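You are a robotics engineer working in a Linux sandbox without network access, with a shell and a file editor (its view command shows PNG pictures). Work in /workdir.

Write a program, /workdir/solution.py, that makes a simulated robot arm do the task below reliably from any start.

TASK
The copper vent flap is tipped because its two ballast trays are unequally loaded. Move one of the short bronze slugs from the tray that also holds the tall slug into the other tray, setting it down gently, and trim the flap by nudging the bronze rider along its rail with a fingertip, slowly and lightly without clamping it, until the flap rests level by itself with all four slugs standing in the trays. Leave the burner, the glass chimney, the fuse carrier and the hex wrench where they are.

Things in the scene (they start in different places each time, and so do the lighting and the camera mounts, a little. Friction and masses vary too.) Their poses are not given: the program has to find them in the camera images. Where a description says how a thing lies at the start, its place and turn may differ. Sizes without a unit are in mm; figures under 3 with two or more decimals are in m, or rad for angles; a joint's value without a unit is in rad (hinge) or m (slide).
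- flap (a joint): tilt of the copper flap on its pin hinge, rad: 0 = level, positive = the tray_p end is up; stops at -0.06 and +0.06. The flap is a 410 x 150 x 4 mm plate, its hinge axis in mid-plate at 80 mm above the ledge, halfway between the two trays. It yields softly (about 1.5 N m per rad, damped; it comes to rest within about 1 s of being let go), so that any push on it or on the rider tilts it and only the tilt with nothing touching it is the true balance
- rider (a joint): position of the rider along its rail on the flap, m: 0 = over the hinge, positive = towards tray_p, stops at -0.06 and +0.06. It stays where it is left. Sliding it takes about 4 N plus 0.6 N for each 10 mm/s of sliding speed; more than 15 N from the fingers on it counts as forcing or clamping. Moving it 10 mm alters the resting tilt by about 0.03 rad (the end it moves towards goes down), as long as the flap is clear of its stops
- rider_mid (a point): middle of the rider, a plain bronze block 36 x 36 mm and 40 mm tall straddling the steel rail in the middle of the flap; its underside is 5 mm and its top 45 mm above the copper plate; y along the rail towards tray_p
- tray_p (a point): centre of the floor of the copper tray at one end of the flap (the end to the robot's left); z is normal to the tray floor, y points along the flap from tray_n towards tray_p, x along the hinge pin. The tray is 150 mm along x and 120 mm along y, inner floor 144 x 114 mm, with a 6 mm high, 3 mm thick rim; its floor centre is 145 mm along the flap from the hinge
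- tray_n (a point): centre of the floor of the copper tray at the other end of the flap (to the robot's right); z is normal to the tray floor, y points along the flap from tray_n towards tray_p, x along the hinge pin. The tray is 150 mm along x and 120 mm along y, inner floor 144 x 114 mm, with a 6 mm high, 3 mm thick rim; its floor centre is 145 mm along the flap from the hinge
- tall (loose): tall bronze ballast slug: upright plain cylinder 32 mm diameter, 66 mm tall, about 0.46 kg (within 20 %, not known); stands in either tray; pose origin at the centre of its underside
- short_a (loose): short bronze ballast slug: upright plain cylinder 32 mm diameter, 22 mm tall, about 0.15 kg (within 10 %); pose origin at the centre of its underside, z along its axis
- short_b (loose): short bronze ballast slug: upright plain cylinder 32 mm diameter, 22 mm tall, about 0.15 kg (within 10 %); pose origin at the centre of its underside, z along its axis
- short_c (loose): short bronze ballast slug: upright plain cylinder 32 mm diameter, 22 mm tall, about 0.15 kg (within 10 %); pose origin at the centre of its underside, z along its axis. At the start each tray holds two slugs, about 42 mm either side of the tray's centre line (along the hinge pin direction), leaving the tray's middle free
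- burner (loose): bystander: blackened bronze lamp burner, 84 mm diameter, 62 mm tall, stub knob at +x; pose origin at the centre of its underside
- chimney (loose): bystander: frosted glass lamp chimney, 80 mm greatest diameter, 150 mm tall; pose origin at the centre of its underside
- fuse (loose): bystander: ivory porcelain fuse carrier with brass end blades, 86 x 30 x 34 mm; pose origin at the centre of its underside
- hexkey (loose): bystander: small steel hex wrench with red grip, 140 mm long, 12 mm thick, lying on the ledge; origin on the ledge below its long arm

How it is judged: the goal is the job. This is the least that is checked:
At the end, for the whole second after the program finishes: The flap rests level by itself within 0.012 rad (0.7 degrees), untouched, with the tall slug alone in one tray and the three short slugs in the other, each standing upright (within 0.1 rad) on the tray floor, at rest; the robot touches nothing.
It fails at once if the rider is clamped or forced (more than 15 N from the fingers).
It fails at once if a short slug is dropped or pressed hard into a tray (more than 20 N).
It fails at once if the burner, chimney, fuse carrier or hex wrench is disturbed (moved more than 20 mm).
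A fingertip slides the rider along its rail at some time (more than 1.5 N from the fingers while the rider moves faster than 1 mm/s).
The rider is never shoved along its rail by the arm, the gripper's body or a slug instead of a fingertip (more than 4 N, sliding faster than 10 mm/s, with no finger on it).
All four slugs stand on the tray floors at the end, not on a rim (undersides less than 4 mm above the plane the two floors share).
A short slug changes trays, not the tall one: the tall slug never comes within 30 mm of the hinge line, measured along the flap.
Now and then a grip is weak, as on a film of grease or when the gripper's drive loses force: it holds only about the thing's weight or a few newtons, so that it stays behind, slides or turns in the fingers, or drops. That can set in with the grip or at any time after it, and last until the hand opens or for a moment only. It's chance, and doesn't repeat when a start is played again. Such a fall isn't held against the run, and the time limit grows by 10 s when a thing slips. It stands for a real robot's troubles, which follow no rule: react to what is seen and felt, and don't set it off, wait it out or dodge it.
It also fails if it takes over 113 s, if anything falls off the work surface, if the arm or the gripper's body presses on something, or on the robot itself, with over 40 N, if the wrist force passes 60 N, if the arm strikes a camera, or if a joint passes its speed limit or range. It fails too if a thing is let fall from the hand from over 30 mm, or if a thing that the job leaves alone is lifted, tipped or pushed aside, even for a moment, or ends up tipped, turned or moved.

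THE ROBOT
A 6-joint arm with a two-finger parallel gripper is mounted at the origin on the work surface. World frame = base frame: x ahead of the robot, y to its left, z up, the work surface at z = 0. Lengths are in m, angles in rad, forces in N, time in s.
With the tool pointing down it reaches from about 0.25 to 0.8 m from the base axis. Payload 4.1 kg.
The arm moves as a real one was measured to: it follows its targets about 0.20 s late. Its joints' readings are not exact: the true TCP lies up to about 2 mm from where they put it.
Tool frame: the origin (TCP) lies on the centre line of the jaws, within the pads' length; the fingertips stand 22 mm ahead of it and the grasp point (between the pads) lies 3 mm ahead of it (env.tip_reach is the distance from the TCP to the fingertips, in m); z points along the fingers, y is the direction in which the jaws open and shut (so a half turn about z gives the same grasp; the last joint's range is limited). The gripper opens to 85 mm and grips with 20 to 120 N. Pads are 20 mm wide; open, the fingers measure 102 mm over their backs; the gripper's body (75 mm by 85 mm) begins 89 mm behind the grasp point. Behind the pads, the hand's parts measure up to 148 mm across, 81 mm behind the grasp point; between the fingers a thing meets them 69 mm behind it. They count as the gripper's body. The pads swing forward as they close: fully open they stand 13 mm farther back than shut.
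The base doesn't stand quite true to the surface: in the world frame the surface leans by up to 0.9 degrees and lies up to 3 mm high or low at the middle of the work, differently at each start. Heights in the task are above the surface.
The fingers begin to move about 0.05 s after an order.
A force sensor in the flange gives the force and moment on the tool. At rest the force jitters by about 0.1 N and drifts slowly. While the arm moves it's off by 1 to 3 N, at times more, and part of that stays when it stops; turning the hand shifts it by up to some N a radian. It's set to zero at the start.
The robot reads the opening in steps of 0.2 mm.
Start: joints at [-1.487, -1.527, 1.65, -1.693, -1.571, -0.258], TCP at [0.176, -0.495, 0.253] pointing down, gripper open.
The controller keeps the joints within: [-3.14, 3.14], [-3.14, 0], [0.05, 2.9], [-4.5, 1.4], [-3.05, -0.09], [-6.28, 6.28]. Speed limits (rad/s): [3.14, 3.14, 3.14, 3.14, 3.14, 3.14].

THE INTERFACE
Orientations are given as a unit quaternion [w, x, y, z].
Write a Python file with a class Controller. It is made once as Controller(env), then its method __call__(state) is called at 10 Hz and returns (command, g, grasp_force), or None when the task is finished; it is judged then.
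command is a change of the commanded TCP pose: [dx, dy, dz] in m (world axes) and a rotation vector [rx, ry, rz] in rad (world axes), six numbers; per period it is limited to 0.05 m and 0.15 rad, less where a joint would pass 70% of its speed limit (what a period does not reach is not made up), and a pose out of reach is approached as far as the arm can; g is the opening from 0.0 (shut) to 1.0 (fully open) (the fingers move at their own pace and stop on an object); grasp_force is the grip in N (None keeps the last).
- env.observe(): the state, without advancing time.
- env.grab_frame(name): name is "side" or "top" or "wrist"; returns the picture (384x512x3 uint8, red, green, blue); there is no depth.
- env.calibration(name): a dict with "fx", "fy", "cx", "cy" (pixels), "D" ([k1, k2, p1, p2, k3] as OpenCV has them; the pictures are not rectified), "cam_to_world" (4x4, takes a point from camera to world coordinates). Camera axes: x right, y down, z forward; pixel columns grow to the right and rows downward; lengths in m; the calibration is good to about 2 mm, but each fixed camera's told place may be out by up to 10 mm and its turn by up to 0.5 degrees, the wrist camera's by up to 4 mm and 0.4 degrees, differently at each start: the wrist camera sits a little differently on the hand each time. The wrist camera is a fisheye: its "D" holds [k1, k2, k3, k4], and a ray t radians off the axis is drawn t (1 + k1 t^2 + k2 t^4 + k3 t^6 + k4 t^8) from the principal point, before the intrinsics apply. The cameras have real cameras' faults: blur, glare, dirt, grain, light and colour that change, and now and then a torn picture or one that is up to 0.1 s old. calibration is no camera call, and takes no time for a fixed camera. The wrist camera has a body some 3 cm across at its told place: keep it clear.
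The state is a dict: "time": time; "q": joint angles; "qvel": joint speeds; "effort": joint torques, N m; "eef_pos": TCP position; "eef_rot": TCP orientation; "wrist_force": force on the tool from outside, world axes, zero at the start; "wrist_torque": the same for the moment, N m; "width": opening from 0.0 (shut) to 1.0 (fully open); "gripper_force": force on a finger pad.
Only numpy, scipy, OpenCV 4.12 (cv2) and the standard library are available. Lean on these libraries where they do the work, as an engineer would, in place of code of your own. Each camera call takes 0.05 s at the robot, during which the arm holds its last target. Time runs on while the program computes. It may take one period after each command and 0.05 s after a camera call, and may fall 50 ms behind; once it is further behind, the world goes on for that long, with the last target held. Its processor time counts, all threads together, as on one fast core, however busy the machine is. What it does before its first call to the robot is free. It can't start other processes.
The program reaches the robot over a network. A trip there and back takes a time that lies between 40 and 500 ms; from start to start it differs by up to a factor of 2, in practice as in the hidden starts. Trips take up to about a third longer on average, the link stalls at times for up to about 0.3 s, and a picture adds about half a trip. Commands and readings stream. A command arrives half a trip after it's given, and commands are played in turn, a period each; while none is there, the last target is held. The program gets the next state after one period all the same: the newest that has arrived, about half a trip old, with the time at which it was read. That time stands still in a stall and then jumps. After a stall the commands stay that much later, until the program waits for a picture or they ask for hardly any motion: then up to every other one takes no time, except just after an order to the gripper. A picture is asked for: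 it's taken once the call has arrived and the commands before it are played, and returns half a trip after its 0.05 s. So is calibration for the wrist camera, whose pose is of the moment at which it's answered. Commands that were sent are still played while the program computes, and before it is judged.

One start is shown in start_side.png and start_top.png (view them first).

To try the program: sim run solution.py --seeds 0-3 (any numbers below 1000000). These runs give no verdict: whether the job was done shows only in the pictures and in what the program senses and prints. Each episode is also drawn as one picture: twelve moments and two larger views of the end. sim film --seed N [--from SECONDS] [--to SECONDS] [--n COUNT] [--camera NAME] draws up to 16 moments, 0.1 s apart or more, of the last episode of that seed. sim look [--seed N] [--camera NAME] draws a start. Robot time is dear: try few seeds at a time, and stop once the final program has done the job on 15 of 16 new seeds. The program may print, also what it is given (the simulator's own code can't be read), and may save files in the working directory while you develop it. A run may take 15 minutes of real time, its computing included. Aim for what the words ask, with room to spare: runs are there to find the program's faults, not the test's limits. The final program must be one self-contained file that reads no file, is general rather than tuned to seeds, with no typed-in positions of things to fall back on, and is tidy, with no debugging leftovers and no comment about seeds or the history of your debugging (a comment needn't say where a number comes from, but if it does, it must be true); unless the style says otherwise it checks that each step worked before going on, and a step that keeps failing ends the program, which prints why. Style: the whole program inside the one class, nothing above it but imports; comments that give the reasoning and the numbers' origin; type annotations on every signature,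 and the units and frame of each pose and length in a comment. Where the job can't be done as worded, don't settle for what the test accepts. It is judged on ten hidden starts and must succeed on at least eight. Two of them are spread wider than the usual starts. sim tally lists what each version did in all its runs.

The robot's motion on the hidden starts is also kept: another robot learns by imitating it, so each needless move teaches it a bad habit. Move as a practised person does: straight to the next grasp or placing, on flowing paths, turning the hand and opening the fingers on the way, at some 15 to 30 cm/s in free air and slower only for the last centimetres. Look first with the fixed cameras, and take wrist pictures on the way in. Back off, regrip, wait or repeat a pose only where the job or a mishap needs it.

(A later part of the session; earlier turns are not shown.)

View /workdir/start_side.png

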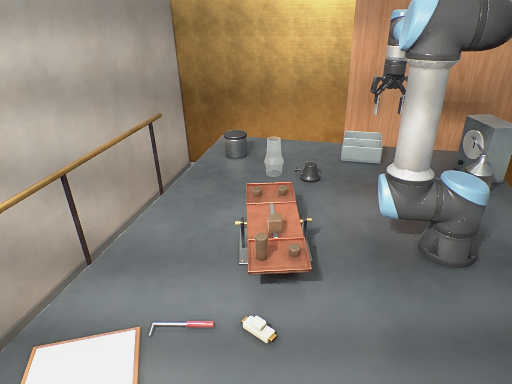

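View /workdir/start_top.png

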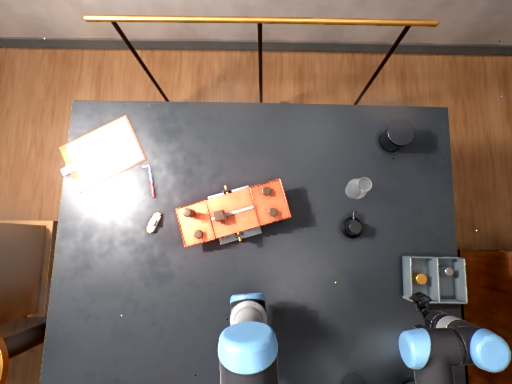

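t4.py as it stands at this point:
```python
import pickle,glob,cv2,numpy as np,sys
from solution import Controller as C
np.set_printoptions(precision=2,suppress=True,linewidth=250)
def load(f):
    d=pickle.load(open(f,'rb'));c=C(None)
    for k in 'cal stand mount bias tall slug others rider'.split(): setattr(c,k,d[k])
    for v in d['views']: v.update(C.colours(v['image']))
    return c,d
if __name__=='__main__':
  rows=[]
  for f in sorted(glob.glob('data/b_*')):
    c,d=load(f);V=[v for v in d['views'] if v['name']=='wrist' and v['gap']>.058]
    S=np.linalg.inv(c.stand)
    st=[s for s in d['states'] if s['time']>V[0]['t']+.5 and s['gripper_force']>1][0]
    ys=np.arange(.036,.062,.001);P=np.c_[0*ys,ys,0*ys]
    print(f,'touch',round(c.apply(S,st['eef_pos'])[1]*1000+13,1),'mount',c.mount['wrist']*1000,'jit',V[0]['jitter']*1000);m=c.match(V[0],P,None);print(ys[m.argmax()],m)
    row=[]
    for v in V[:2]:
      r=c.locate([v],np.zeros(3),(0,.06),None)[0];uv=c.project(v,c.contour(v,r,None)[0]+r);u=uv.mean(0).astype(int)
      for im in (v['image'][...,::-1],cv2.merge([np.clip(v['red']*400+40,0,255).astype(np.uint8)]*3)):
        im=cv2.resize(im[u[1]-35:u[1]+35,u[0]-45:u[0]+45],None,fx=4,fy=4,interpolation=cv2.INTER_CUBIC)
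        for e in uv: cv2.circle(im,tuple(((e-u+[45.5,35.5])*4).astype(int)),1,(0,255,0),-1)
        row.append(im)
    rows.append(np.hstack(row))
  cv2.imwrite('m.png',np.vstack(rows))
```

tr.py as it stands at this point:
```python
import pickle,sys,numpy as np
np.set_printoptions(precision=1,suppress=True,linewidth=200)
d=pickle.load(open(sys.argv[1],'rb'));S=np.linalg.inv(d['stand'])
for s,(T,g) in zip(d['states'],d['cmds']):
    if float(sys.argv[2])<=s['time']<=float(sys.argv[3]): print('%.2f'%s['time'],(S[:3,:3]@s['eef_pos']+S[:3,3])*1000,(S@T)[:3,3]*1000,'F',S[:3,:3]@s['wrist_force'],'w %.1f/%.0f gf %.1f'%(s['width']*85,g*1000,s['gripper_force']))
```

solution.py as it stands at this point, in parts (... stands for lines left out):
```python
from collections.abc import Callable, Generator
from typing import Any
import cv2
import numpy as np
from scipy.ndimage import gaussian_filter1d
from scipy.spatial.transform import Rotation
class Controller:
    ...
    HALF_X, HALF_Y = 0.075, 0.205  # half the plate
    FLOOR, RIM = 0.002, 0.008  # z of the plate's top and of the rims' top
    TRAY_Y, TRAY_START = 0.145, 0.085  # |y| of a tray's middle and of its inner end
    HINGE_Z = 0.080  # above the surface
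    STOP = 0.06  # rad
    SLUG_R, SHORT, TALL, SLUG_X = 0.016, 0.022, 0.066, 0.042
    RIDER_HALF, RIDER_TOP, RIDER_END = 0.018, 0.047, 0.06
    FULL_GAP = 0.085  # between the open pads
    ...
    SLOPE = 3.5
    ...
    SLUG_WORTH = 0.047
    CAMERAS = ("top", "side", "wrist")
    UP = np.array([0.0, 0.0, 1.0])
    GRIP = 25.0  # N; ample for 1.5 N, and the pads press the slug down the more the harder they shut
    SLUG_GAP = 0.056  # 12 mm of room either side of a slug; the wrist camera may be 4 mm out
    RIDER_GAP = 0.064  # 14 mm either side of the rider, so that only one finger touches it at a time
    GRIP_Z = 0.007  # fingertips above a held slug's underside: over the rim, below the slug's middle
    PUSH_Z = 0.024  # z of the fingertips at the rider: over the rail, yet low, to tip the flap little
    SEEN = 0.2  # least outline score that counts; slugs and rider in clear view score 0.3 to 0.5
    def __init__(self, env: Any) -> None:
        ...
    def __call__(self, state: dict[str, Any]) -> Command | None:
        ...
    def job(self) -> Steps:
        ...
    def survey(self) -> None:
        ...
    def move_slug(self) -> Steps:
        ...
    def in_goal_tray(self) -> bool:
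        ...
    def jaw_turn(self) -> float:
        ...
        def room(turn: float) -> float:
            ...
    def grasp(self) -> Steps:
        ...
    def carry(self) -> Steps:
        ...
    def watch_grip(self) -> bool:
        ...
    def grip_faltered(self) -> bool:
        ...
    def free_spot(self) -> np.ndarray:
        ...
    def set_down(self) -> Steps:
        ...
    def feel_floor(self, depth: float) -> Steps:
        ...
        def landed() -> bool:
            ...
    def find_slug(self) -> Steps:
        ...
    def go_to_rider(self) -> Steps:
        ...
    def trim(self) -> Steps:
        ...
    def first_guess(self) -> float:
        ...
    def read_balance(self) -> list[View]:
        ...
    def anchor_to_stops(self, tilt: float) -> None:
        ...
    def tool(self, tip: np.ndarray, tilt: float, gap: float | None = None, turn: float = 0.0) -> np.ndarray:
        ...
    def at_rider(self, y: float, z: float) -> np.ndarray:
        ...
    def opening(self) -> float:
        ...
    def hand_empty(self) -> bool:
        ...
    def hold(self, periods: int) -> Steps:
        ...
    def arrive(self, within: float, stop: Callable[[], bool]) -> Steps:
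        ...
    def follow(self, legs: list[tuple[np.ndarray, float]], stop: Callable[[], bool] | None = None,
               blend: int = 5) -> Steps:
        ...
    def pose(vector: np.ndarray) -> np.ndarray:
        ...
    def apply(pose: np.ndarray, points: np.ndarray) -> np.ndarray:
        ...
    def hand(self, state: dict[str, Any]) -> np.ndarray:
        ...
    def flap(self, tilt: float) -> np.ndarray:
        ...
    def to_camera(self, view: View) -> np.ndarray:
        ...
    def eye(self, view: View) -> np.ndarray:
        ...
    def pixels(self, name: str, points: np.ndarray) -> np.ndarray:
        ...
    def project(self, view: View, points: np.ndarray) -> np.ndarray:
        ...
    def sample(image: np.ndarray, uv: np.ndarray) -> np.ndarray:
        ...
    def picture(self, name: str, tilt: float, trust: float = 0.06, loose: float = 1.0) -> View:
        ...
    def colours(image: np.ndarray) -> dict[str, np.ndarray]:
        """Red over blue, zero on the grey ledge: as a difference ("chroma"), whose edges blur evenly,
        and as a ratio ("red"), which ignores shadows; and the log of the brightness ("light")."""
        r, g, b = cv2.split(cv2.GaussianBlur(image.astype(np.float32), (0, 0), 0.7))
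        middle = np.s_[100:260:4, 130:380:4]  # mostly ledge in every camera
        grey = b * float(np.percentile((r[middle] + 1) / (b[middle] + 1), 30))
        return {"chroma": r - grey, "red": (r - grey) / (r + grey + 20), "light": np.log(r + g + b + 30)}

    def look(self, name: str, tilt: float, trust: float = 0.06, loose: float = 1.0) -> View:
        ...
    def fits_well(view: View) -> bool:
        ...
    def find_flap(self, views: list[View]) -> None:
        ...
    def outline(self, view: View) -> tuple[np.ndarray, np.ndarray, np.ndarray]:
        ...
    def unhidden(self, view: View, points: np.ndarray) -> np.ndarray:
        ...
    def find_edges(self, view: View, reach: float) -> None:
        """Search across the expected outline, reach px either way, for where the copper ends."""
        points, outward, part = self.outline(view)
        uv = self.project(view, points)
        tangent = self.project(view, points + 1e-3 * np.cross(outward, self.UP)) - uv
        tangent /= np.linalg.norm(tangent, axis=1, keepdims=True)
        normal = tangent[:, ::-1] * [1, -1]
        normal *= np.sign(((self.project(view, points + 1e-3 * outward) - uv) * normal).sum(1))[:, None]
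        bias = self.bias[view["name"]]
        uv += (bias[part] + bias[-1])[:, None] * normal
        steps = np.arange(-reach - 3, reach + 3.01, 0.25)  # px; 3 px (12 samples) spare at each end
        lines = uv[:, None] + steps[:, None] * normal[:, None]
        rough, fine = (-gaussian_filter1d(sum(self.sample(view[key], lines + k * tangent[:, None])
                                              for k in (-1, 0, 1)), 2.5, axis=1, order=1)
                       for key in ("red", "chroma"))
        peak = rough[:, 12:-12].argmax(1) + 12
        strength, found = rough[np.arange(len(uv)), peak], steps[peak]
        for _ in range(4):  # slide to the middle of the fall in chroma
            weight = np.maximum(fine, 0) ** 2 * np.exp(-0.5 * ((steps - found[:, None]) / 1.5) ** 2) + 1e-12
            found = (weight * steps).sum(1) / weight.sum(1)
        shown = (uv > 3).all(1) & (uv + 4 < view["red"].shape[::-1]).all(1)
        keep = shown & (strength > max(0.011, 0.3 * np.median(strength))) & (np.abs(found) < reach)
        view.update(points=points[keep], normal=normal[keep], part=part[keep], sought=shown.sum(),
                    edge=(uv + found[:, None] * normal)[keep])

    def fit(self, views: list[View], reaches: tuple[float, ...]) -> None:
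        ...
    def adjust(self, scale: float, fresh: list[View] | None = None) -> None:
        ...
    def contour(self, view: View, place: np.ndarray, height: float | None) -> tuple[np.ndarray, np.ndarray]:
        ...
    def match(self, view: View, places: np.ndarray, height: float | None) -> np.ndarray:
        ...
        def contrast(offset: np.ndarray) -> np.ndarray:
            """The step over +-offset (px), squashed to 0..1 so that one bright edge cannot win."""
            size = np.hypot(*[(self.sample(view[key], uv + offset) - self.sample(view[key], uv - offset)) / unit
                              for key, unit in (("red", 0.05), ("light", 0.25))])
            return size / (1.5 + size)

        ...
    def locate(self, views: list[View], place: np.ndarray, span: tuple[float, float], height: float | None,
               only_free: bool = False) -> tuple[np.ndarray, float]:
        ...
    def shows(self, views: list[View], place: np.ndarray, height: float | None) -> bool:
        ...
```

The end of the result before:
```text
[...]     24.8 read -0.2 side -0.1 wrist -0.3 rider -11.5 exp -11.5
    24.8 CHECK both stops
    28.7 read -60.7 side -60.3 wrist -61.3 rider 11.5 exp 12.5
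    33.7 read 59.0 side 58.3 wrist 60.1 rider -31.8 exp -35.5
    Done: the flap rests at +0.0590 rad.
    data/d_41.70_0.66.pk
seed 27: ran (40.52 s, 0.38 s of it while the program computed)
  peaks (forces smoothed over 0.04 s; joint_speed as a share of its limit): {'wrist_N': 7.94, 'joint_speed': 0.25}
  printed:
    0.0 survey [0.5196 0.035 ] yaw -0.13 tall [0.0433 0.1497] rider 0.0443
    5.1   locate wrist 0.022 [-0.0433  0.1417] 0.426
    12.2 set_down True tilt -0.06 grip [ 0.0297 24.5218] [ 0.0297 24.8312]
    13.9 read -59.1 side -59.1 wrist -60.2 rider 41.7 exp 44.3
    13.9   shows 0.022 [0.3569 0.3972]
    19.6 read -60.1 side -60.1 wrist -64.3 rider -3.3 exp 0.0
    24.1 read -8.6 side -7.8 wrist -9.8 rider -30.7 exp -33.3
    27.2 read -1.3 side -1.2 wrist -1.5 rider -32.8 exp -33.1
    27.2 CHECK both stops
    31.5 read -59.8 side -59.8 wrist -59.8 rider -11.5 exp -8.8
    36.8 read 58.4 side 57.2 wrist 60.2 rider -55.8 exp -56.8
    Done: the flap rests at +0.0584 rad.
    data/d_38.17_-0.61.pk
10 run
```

```bash
cd /workdir; cat > t6.py <<'E'
from t4 import *
rows=[]
for f in ('d_38.97_-0.51','d_38.74_-3.32','d_39.67_-0.18'):
    c,d=load(f'data/{f}.pk');v=d['views'][2];print(c.mount,c.bias,v['jitter'],v['tilt'],[x['tilt'] for x in d['views'][:2]])
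    row=[]
    for k,im in enumerate((v['image'][...,::-1],cv2.merge([np.clip(v['red']*400+40,0,255).astype(np.uint8)]*3))):
        im=cv2.resize(im,None,fx=2,fy=2,interpolation=cv2.INTER_CUBIC)
        if k:
          for e,m in zip(v['edge'],v['miss']): cv2.circle(im,tuple(((e+.5)*2).astype(int)),1,(0,255,0) if abs(m)<1 else (255,0,0),-1)
          for e in c.project(v,c.outline(v)[0]): cv2.circle(im,tuple(((e+.5)*2).astype(int)),0,(0,0,255),-1)
        row.append(im[100:600,60:960])
    rows.append(np.hstack(row))
cv2.imwrite('m.png',np.vstack(rows))
E
python3 t6.py; python3 tr.py data/d_42.93*.pk 5.5 14 | awk 'NR%2'
```

View /workdir/m.png

```text
{'top': array([ 0., -0., -0.,  0.,  0.,  0.]), 'side': array([ 0.,  0., -0., -0.,  0., -0.]), 'wrist': array([ 0., -0.,  0.,  0., -0., -0.])} {'top': array([-0.1 , -0.07,  0.18, -0.02,  0.04, -0.01, -0.03, -0.  , -0.05]), 'side': array([-0.13,  0.15, -0.07, -0.1 , -0.01,  0.03, -0.04, -0.26, -0.3 ]), 'wrist': array([0., 0., 0., 0., 0., 0., 0., 0., 0.])} [-0.  0.  0.  0.  0.  0.] 0.06326012472786512 [np.float64(0.059763625637558125), np.float64(0.06001153167023987)]
{'top': array([ 0.,  0.,  0., -0.,  0.,  0.]), 'side': array([ 0.01,  0.  , -0.  ,  0.01, -0.  , -0.  ]), 'wrist': array([-0., -0.,  0., -0., -0.,  0.])} {'top': array([-0.27,  0.21,  0.21, -0.04,  0.05, -0.14,  0.24, -0.04,  0.58]), 'side': array([-0.31,  0.6 , -0.46, -0.25, -0.06, -0.06, -0.03,  0.79, -0.58]), 'wrist': array([ 0.01, -0.26,  0.11,  0.29, -0.17, -0.18,  0.24,  0.02,  0.16])} [ 0. -0.  0. -0.  0.  0.] -0.060253945302978056 [np.float64(-0.05997806775095865), np.float64(-0.05996763732757774)]
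{'top': array([-0.,  0.,  0., -0., -0., -0.]), 'side': array([ 0., -0.,  0., -0.,  0.,  0.]), 'wrist': array([-0.  , -0.  ,  0.  , -0.  , -0.01, -0.  ])} {'top': array([-0.19,  0.08,  0.08,  0.09, -0.15,  0.07,  0.07,  0.07,  0.31]), 'side': array([-0.19,  0.29, -0.15, -0.25,  0.  , -0.12,  0.12, -0.24, -0.37]), 'wrist': array([-0.15,  0.37,  0.04, -0.08,  0.21,  0.23, -0.06, -0.25,  0.81])} [-0. -0.  0.  0. -0.  0.] -0.043909543703077446 [np.float64(-0.059136997770817185), np.float64(-0.06001650963569282)]
5.51 [ -44.2 -143.3   19.7] [ -44.1 -143.3   19.1] F [-1.2  1.2  0.2] w 51.4/30 gf 0.0
5.71 [ -44.1 -143.3   19.2] [ -44.1 -143.3   19.1] F [-0.9  1.5  0.4] w 33.5/0 gf 0.0
5.91 [ -44.  -143.3   19.5] [ -44.1 -143.5   23.1] F [-2.1  0.7  5.2] w 29.7/0 gf 24.7
6.11 [ -44.  -143.3   19.5] [ -44.2 -142.5   37.3] F [-1.7  0.7  4.1] w 29.7/0 gf 24.7
6.30 [ -44.3 -143.4   20.8] [ -44.9 -123.6   48.3] F [-1.6  0.6 -2.1] w 29.5/0 gf 24.8
6.51 [ -44.2 -143.    30.5] [-46.1 -87.2  52. ] F [-0.5  0.3 -2.1] w 29.5/0 gf 24.8
6.67 [ -44.4 -135.7   41.1] [-46.7 -49.2  53.2] F [-1.3 -0.9 -0.4] w 29.5/0 gf 24.8
6.91 [ -45.3 -104.4   49.6] [-46.8 -11.1  53.7] F [-0.7  0.7 -2.4] w 30.3/0 gf 16.5
7.11 [-46.  -68.   52.3] [-47.   26.6  56.9] F [-0.8  0.9 -2.3] w 29.0/0 gf 30.1
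7.30 [-46.3 -31.8  53.2] [-46.4  63.2  64.6] F [ 0.7  0.5 -3.1] w 29.0/0 gf 30.1
7.49 [-46.5   4.4  54.9] [-38.1  94.4  69.6] F [-0.7 -0.1 -1.2] w 29.0/0 gf 30.2
7.71 [-46.3  44.6  60.9] [-21.2 119.8  70.3] F [-1.4  0.4 -1.2] w 29.0/0 gf 30.2
7.90 [-42.   77.1  66.9] [ -6.9 139.2  70.4] F [-1.3  1.3 -1.3] w 29.0/0 gf 30.2
8.09 [-30.1 104.2  69.7] [ -3.2 144.4  70.4] F [-1.4  1.  -1.4] w 29.0/0 gf 30.2
8.65 [ -3.9 143.5  70.2] [ -3.2 144.1  63.4] F [-1.  -0.1 -1.8] w 29.0/0 gf 30.2
8.86 [ -3.3 144.2  70.1] [ -3.1 143.5  50. ] F [-0.5  0.  -1.5] w 29.0/0 gf 30.2
9.05 [ -3.2 144.2  65.7] [ -3.1 143.4  42.2] F [-1.   0.8 -0.9] w 29.0/0 gf 30.2
9.24 [ -3.2 143.7  55.1] [ -3.1 143.6  37. ] F [-0.8  1.5 -1.8] w 29.0/0 gf 30.2
9.45 [ -3.2 143.4  45.4] [ -3.1 143.7  34.4] F [-0.6  0.3 -1.3] w 29.0/0 gf 30.2
9.66 [ -3.2 143.5  39.2] [ -3.1 143.7  34.4] F [-0.4  1.1 -0.9] w 29.0/0 gf 30.2
9.85 [ -3.2 143.6  35.5] [ -3.1 143.7  34.4] F [-1.1  0.9 -1.6] w 29.0/0 gf 30.2
10.04 [ -3.2 143.7  34.4] [ -3.1 143.7  33.6] F [-0.8  1.8 -1.1] w 29.0/0 gf 30.2
10.25 [ -3.2 143.7  34.3] [ -3.1 143.7  33.6] F [-1.   1.3 -0.9] w 29.0/0 gf 30.2
10.44 [ -3.2 143.7  34. ] [ -3.1 143.7  33.6] F [-0.4  0.9 -0.6] w 29.0/0 gf 30.2
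10.65 [ -3.2 143.7  33.5] [ -3.1 143.7  32.8] F [-0.2  0.8 -0.4] w 29.0/0 gf 30.2
10.85 [ -3.2 143.7  33.4] [ -3.1 143.7  32.8] F [-0.5  1.1 -0.4] w 29.0/0 gf 30.2
11.05 [ -3.2 143.7  32.9] [ -3.1 143.7  32. ] F [-1.3  0.8 -0.1] w 29.0/0 gf 30.2
11.26 [ -3.2 143.7  32.7] [ -3.1 143.7  32. ] F [-1.1  1.  -0.1] w 29.0/0 gf 30.2
11.43 [ -3.2 143.7  32.4] [ -3.1 143.7  32. ] F [-1.1  0.9  0.1] w 29.0/0 gf 30.2
11.65 [ -3.2 143.7  31.9] [ -3.1 143.8  31.2] F [-1.   1.  -0.2] w 29.0/0 gf 30.2
11.84 [ -3.2 143.7  31.9] [ -3.1 143.8  31.2] F [-0.8  0.9 -0.1] w 29.0/0 gf 30.2
12.05 [ -3.2 143.7  31.3] [ -3.1 143.8  30.4] F [-0.6  0.7  0.3] w 29.0/0 gf 30.2
12.26 [ -3.1 143.7  31.1] [ -3.1 143.8  30.4] F [-0.8  0.6  0. ] w 29.0/0 gf 30.2
12.46 [ -3.1 143.7  30.7] [ -3.1 143.8  30.4] F [-0.6  1.2  0.2] w 29.0/0 gf 30.2
12.65 [ -3.1 143.7  30.3] [ -3.1 143.8  29.6] F [-0.7  0.7 -0. ] w 29.0/0 gf 30.2
12.84 [ -3.1 143.7  30.3] [ -3.1 143.8  29.6] F [-0.8  0.6  0.1] w 29.0/0 gf 30.2
13.05 [ -3.1 143.8  29.7] [ -3.1 143.8  28.8] F [-1.2  0.8  0.2] w 29.0/0 gf 30.2
13.26 [ -3.1 143.8  29.5] [ -3.1 143.8  28.8] F [-1.2  0.6  0. ] w 29.0/0 gf 30.2
13.46 [ -3.1 143.8  29.2] [ -3.1 143.8  28.8] F [-1.   1.2 -0.1] w 29.0/56 gf 30.2
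13.66 [ -3.1 143.8  28.7] [ -3.1 143.8  29.9] F [-0.1  1.   0.6] w 34.8/64 gf 0.0
13.86 [ -3.1 143.8  28.8] [ -3.1 143.7  43.6] F [-0.1  1.   0.3] w 56.1/64 gf 0.0
```

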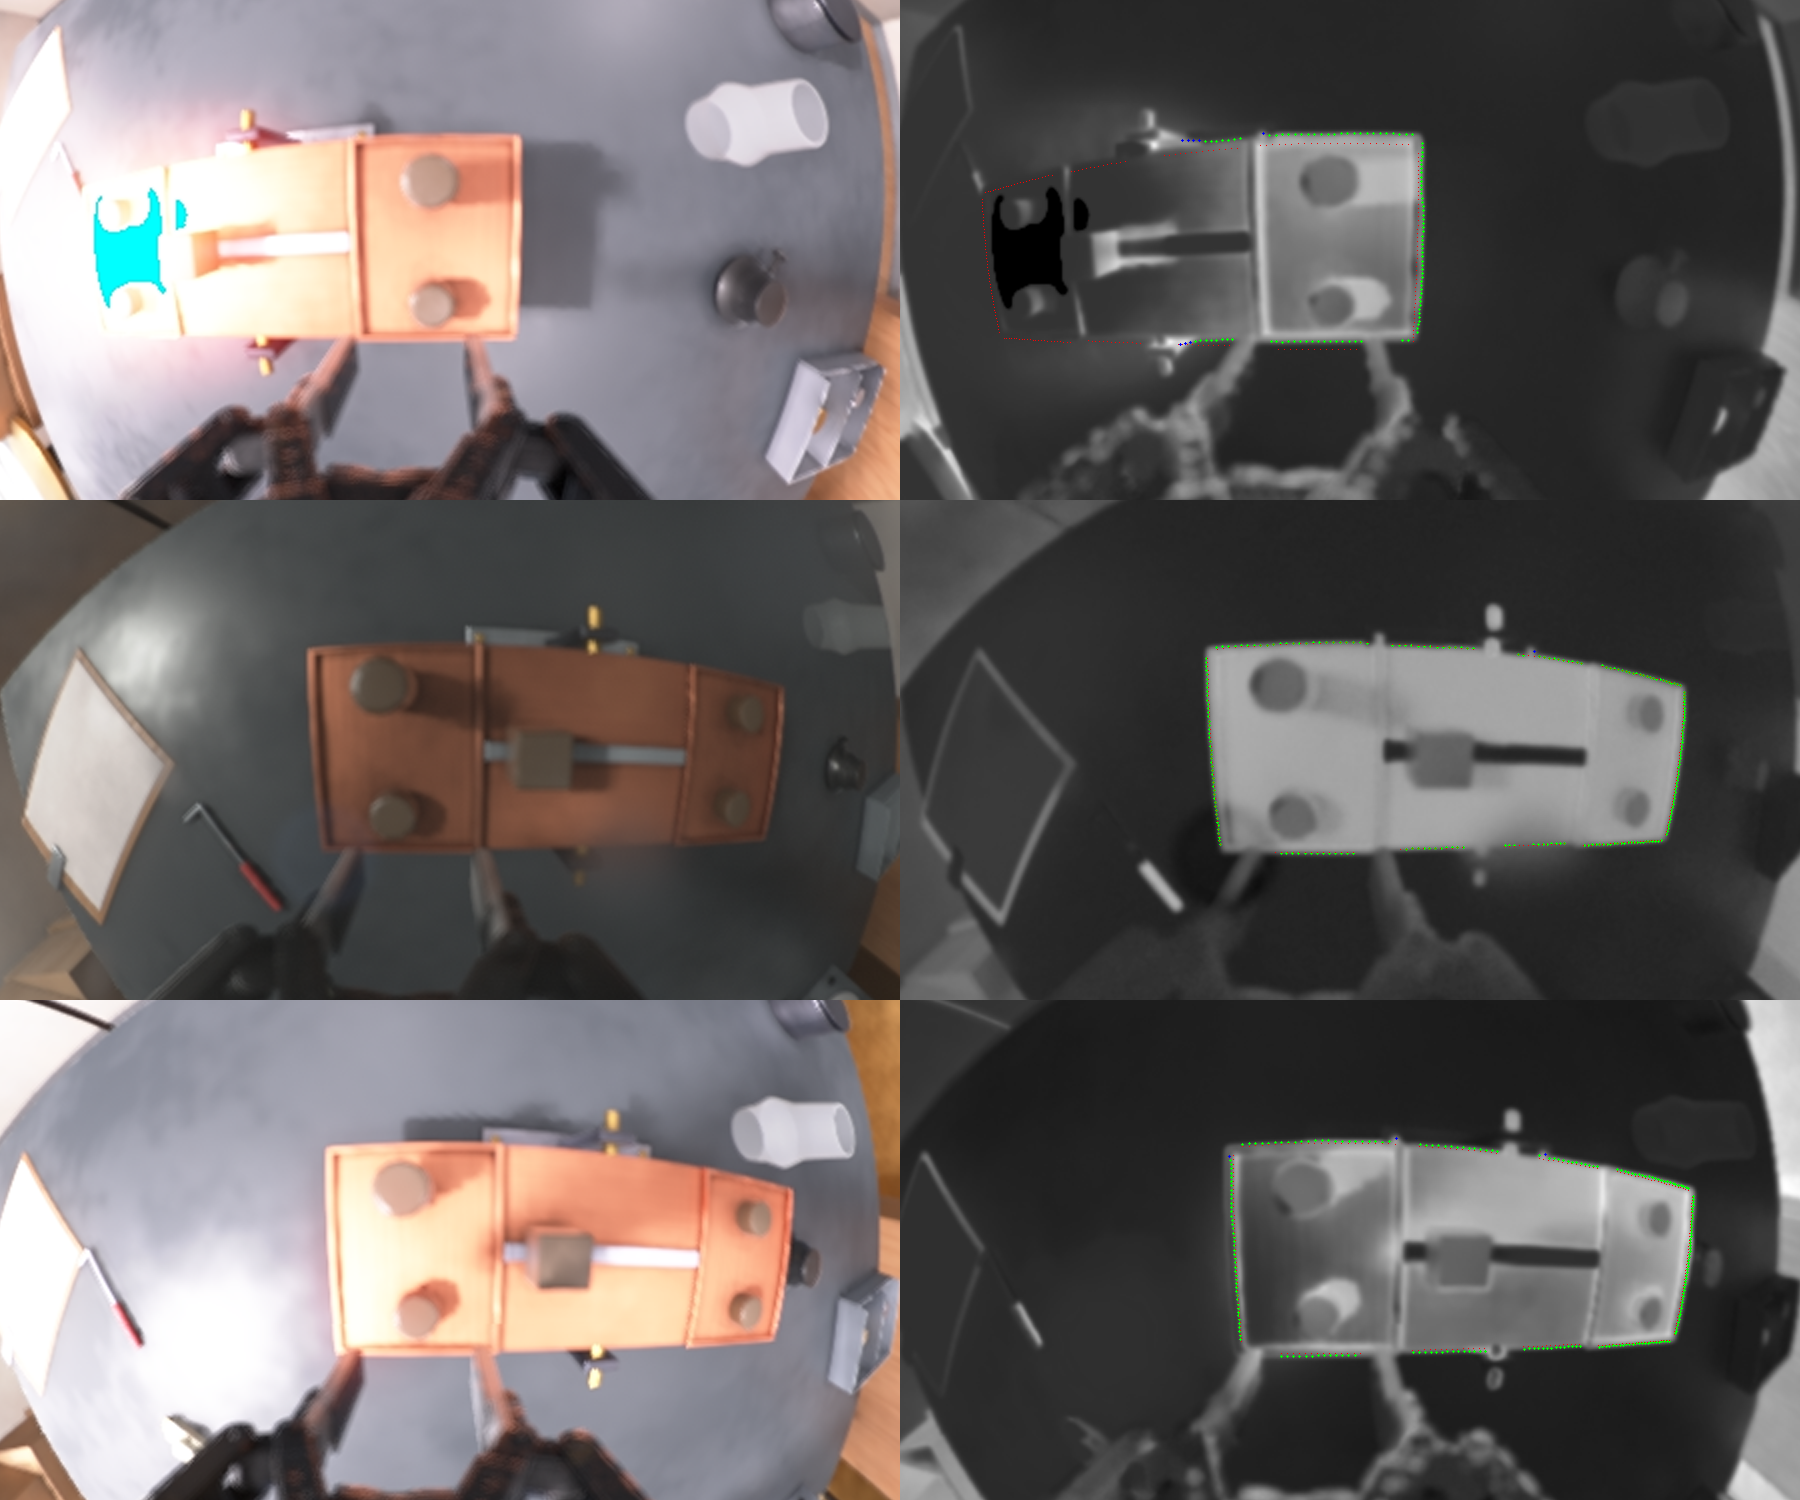

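```bash
cd /workdir; cat > t7.py <<'E'
import pickle,glob,cv2,numpy as np,sys
from solution import Controller as B
np.set_printoptions(precision=1,suppress=True,linewidth=250)
class C(B):
    def picture(s,name,tilt,trust=.06,loose=1.):
        while s.q[0]['name']!=name: s.q.pop(0)
        v=s.q.pop(0)
        return dict(name=name,told=v['told'],hand=v['hand'],gap=v['gap'],tilt=tilt,prior=(tilt,trust),jitter=np.zeros(6),loose=loose,image=v['image'],**s.colours(v['image']))
rows=[]
for f in sorted(glob.glob('data/[b-z]_*')):
    d=pickle.load(open(f,'rb'));c=C(None);c.cal=d['cal'];c.q=list(d['views'])
    try:
        c.survey();s0=c.slug.copy();z0=c.stand.copy()
        v=c.look('wrist',c.tilt,.006,3.)
    except Exception as e: print(f,repr(e));continue
    p,sc=c.locate([v],c.slug,(.008,.014),.022);p2,sc2=c.locate([v],c.slug,(.02,.03),.022)
    print(f[5:],'survey',s0[:2]*1000,'rider %.0f'%(c.rider*1000),'wrist',p[:2]*1000,'%.2f'%sc,p2[:2]*1000,'%.2f'%sc2,'q %.2f %d'%((abs(v['miss'])<1).sum()/v['sought'],v['sought']),'dtilt %.0f'%((v['tilt']-c.tilt)*1000),'moved',(c.stand-z0)[:3,3]*1000,'dz final %.1f'%((c.apply(c.stand,p)-c.apply(d['stand'],p))[2]*1000))
    uv=c.project(v,c.contour(v,p,.022)[0]+p);u=uv.mean(0).astype(int);k=4;h=30
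    im=cv2.resize(v['image'][u[1]-h:u[1]+h,u[0]-h:u[0]+h,::-1],None,fx=k,fy=k,interpolation=cv2.INTER_CUBIC)
    for e in uv: cv2.circle(im,tuple(((e-u+h+.5)*k).astype(int)),1,(0,255,0),-1)
    rows.append(im)
rows+=[rows[0]*0]*(-len(rows)%8)
cv2.imwrite('m.png',np.vstack([np.hstack(rows[i:i+8]) for i in range(0,len(rows),8)]))
E
python3 t7.py | grep -E "38.74_-3|39.67|38.97"
python3 - <<'E'
s=open('/workdir/solution.py').read()
def rep(a,b):
    global s
    assert s.count(a)==1,(s.count(a),a); s=s.replace(a,b)
a=s.index('        """Red over blue');b=s.index("    def look")
s=s[:a]+'''        """The maps that the searches use.

        chroma  red less blue, zero on the grey ledge; its edges blur evenly
        red     the same as a ratio, which ignores shadows; about 0.35 on copper
        copper  red, with overexposed places counted as copper, for use within the flap
        light   log of the brightness
        glare   1 where even green is overexposed, so that no colour is left
        """
        r, g, b = cv2.split(cv2.GaussianBlur(image.astype(np.float32), (0, 0), 0.7))
        middle = np.s_[100:260:4, 130:380:4]  # mostly ledge in every camera
        grey = b * float(np.percentile((r[middle] + 1) / (b[middle] + 1), 30))
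        red = (r - grey) / (r + grey + 20)
        return {"chroma": r - grey, "red": red, "copper": np.maximum(red, 0.3 * np.clip((r - 220) / 30, -9, 1)),
                "light": np.log(r + g + b + 30), "glare": (g > 235).astype(np.float32)}

'''+s[b:]
rep('(("red", 0.05), ("light", 0.25))','(("copper", 0.05), ("light", 0.25))')
rep('''.all(1)
        keep = shown''','''.all(1)
        inside = uv[:, None] - np.arange(2, 10)[:, None] * normal[:, None]
        shown &= self.sample(view["glare"], inside).mean(1) < 0.5
        keep = shown''')
open('/workdir/solution.py','w').write(s)
E
echo; python3 t7.py
```

View /workdir/m.png

```text
d_38.74_-3.32.pk survey [-46.7 123.7] rider 52 wrist [-38.7 138.3] 0.18 [-42.3 146. ] 0.38 q 0.98 232 dtilt -4 moved [-2.7  0.6  3.1] dz final 0.8
data/d_38.97_-0.51.pk RuntimeError("the wrist camera does not show the flap's outline")
d_39.67_-0.18.pk survey [-44.7 143.7] rider 54 wrist [-36.  143.3] 0.29 [-32. 135.] 0.33 q 0.99 233 dtilt 5 moved [-1.1  0.5  2.4] dz final 1.9

b_36.62_-3.76.pk survey [-45. 146.] rider 54 wrist [-43.3 142.6] 0.44 [-43.3 142.6] 0.44 q 0.99 233 dtilt 0 moved [-1.5  4.7  2.3] dz final 1.1
b_37.86_-1.45.pk survey [-44.7 148. ] rider 53 wrist [-42.3 144.6] 0.44 [-42.3 144.6] 0.44 q 1.00 235 dtilt -5 moved [ 0.5  5.2 -0. ] dz final 3.3
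b_40.66_-0.42.pk survey [ -55.3 -160.7] rider 16 wrist [ -46.  -145.3] 0.23 [ -38.7 -141. ] 0.41 q 0.98 223 dtilt -3 moved [ -2.4 -10.3  -0.8] dz final -0.8
b_41.94_-0.44.pk survey [ -44.3 -139.7] rider 51 wrist [ -43.3 -140.7] 0.43 [ -43.3 -140.7] 0.43 q 0.98 150 dtilt 1 moved [2.8 8.5 0.1] dz final -0.8
b_42.97_-2.88.pk survey [ -41.  -140.3] rider 44 wrist [ -38.7 -141. ] 0.43 [ -38.7 -141. ] 0.43 q 0.95 215 dtilt -1 moved [-1.6  1.4  1.2] dz final -1.8
b_43.10_-3.17.pk survey [-40.  145.7] rider 55 wrist [-40.3 143.3] 0.46 [-40.3 143.3] 0.46 q 0.99 230 dtilt -1 moved [0.4 1.6 0.3] dz final 3.8
c_38.64_0.35.pk survey [-45.3 145.7] rider 57 wrist [-44.7 145. ] 0.46 [-44.7 145. ] 0.46 q 0.99 235 dtilt 3 moved [ 0.4 -4.1  1.3] dz final 1.2
c_38.74_-2.33.pk survey [-41.7 147.7] rider 44 wrist [-39.3 148. ] 0.47 [-39.3 148. ] 0.47 q 0.99 233 dtilt 4 moved [2.7 1.2 1.2] dz final 1.1
c_39.19_-2.75.pk survey [-43.7 147. ] rider 46 wrist [-43.  146.7] 0.45 [-43.  146.7] 0.45 q 1.00 232 dtilt -2 moved [-2.   7.3  2.3] dz final 1.1
c_40.31_-0.24.pk survey [-39.  144.7] rider 55 wrist [-39.7 142. ] 0.42 [-39.7 142. ] 0.42 q 0.99 228 dtilt -1 moved [-0.1 -4.5  0.3] dz final 1.9
c_41.27_-1.38.pk survey [-45.3 147.7] rider 52 wrist [-44.  145.7] 0.47 [-44.  145.7] 0.47 q 1.00 242 dtilt -0 moved [ 8.2 -2.4  1. ] dz final 2.0
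c_42.62_-1.90.pk survey [-44.  147.7] rider 45 wrist [-42.7 146.7] 0.48 [-42.7 146.7] 0.48 q 1.00 234 dtilt -2 moved [-2.2 -1.5  1.6] dz final 1.4
d_38.17_-0.61.pk survey [-43.3 143.3] rider 44 wrist [-43.3 142. ] 0.42 [-43.3 142. ] 0.42 q 1.00 235 dtilt -2 moved [1.9 4.4 1.4] dz final 4.3
d_38.74_-3.32.pk survey [-45.7 147. ] rider 11 wrist [-42.3 146. ] 0.38 [-42.3 146. ] 0.38 q 0.98 229 dtilt -4 moved [-3.2 -4.   2.9] dz final 0.9
d_38.97_-0.51.pk survey [ -44.  -138.3] rider 48 wrist [ -43.7 -142. ] 0.39 [ -43.7 -142. ] 0.39 q 0.97 105 dtilt 3 moved [ 5.5 -2.9  0.2] dz final -0.1
d_39.03_-2.12.pk survey [-42.7 143.7] rider 44 wrist [-41.7 141.3] 0.45 [-41.7 141.3] 0.45 q 1.00 235 dtilt -4 moved [ 3.4  3.5 -0.3] dz final 1.6
d_39.67_-0.18.pk survey [-44.3 143.7] rider 54 wrist [-40.  145.7] 0.32 [-40.  145.7] 0.32 q 0.99 193 dtilt 5 moved [-0.8  1.   2.5] dz final 2.1
d_40.18_-2.20.pk survey [ -41.3 -144. ] rider 58 wrist [ -39.3 -147.4] 0.46 [ -39.3 -147.4] 0.46 q 0.97 234 dtilt -5 moved [ 2.3  2.4 -0.2] dz final -0.8
d_40.24_1.59.pk survey [ -44.  -147.7] rider 44 wrist [ -43.3 -147.7] 0.46 [ -43.3 -147.7] 0.46 q 0.96 195 dtilt -1 moved [-1.1  4.5 -0.1] dz final -0.9
d_40.61_-2.73.pk survey [-40.  147.7] rider 52 wrist [-39.3 143.7] 0.43 [-39.3 143.7] 0.43 q 1.00 223 dtilt -2 moved [-5.8  0.2  0.8] dz final 1.5
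d_41.70_0.66.pk survey [-41.3 144. ] rider 58 wrist [-40.  142.7] 0.39 [-40.  142.7] 0.39 q 0.99 234 dtilt -1 moved [ 3.6 -3.5  0.2] dz final 1.7
d_42.93_1.25.pk survey [ -45. -141.] rider 43 wrist [ -43.7 -141.3] 0.46 [ -43.7 -141.3] 0.46 q 0.99 227 dtilt -4 moved [ 2.5 -7.4 -0.4] dz final -1.4
```

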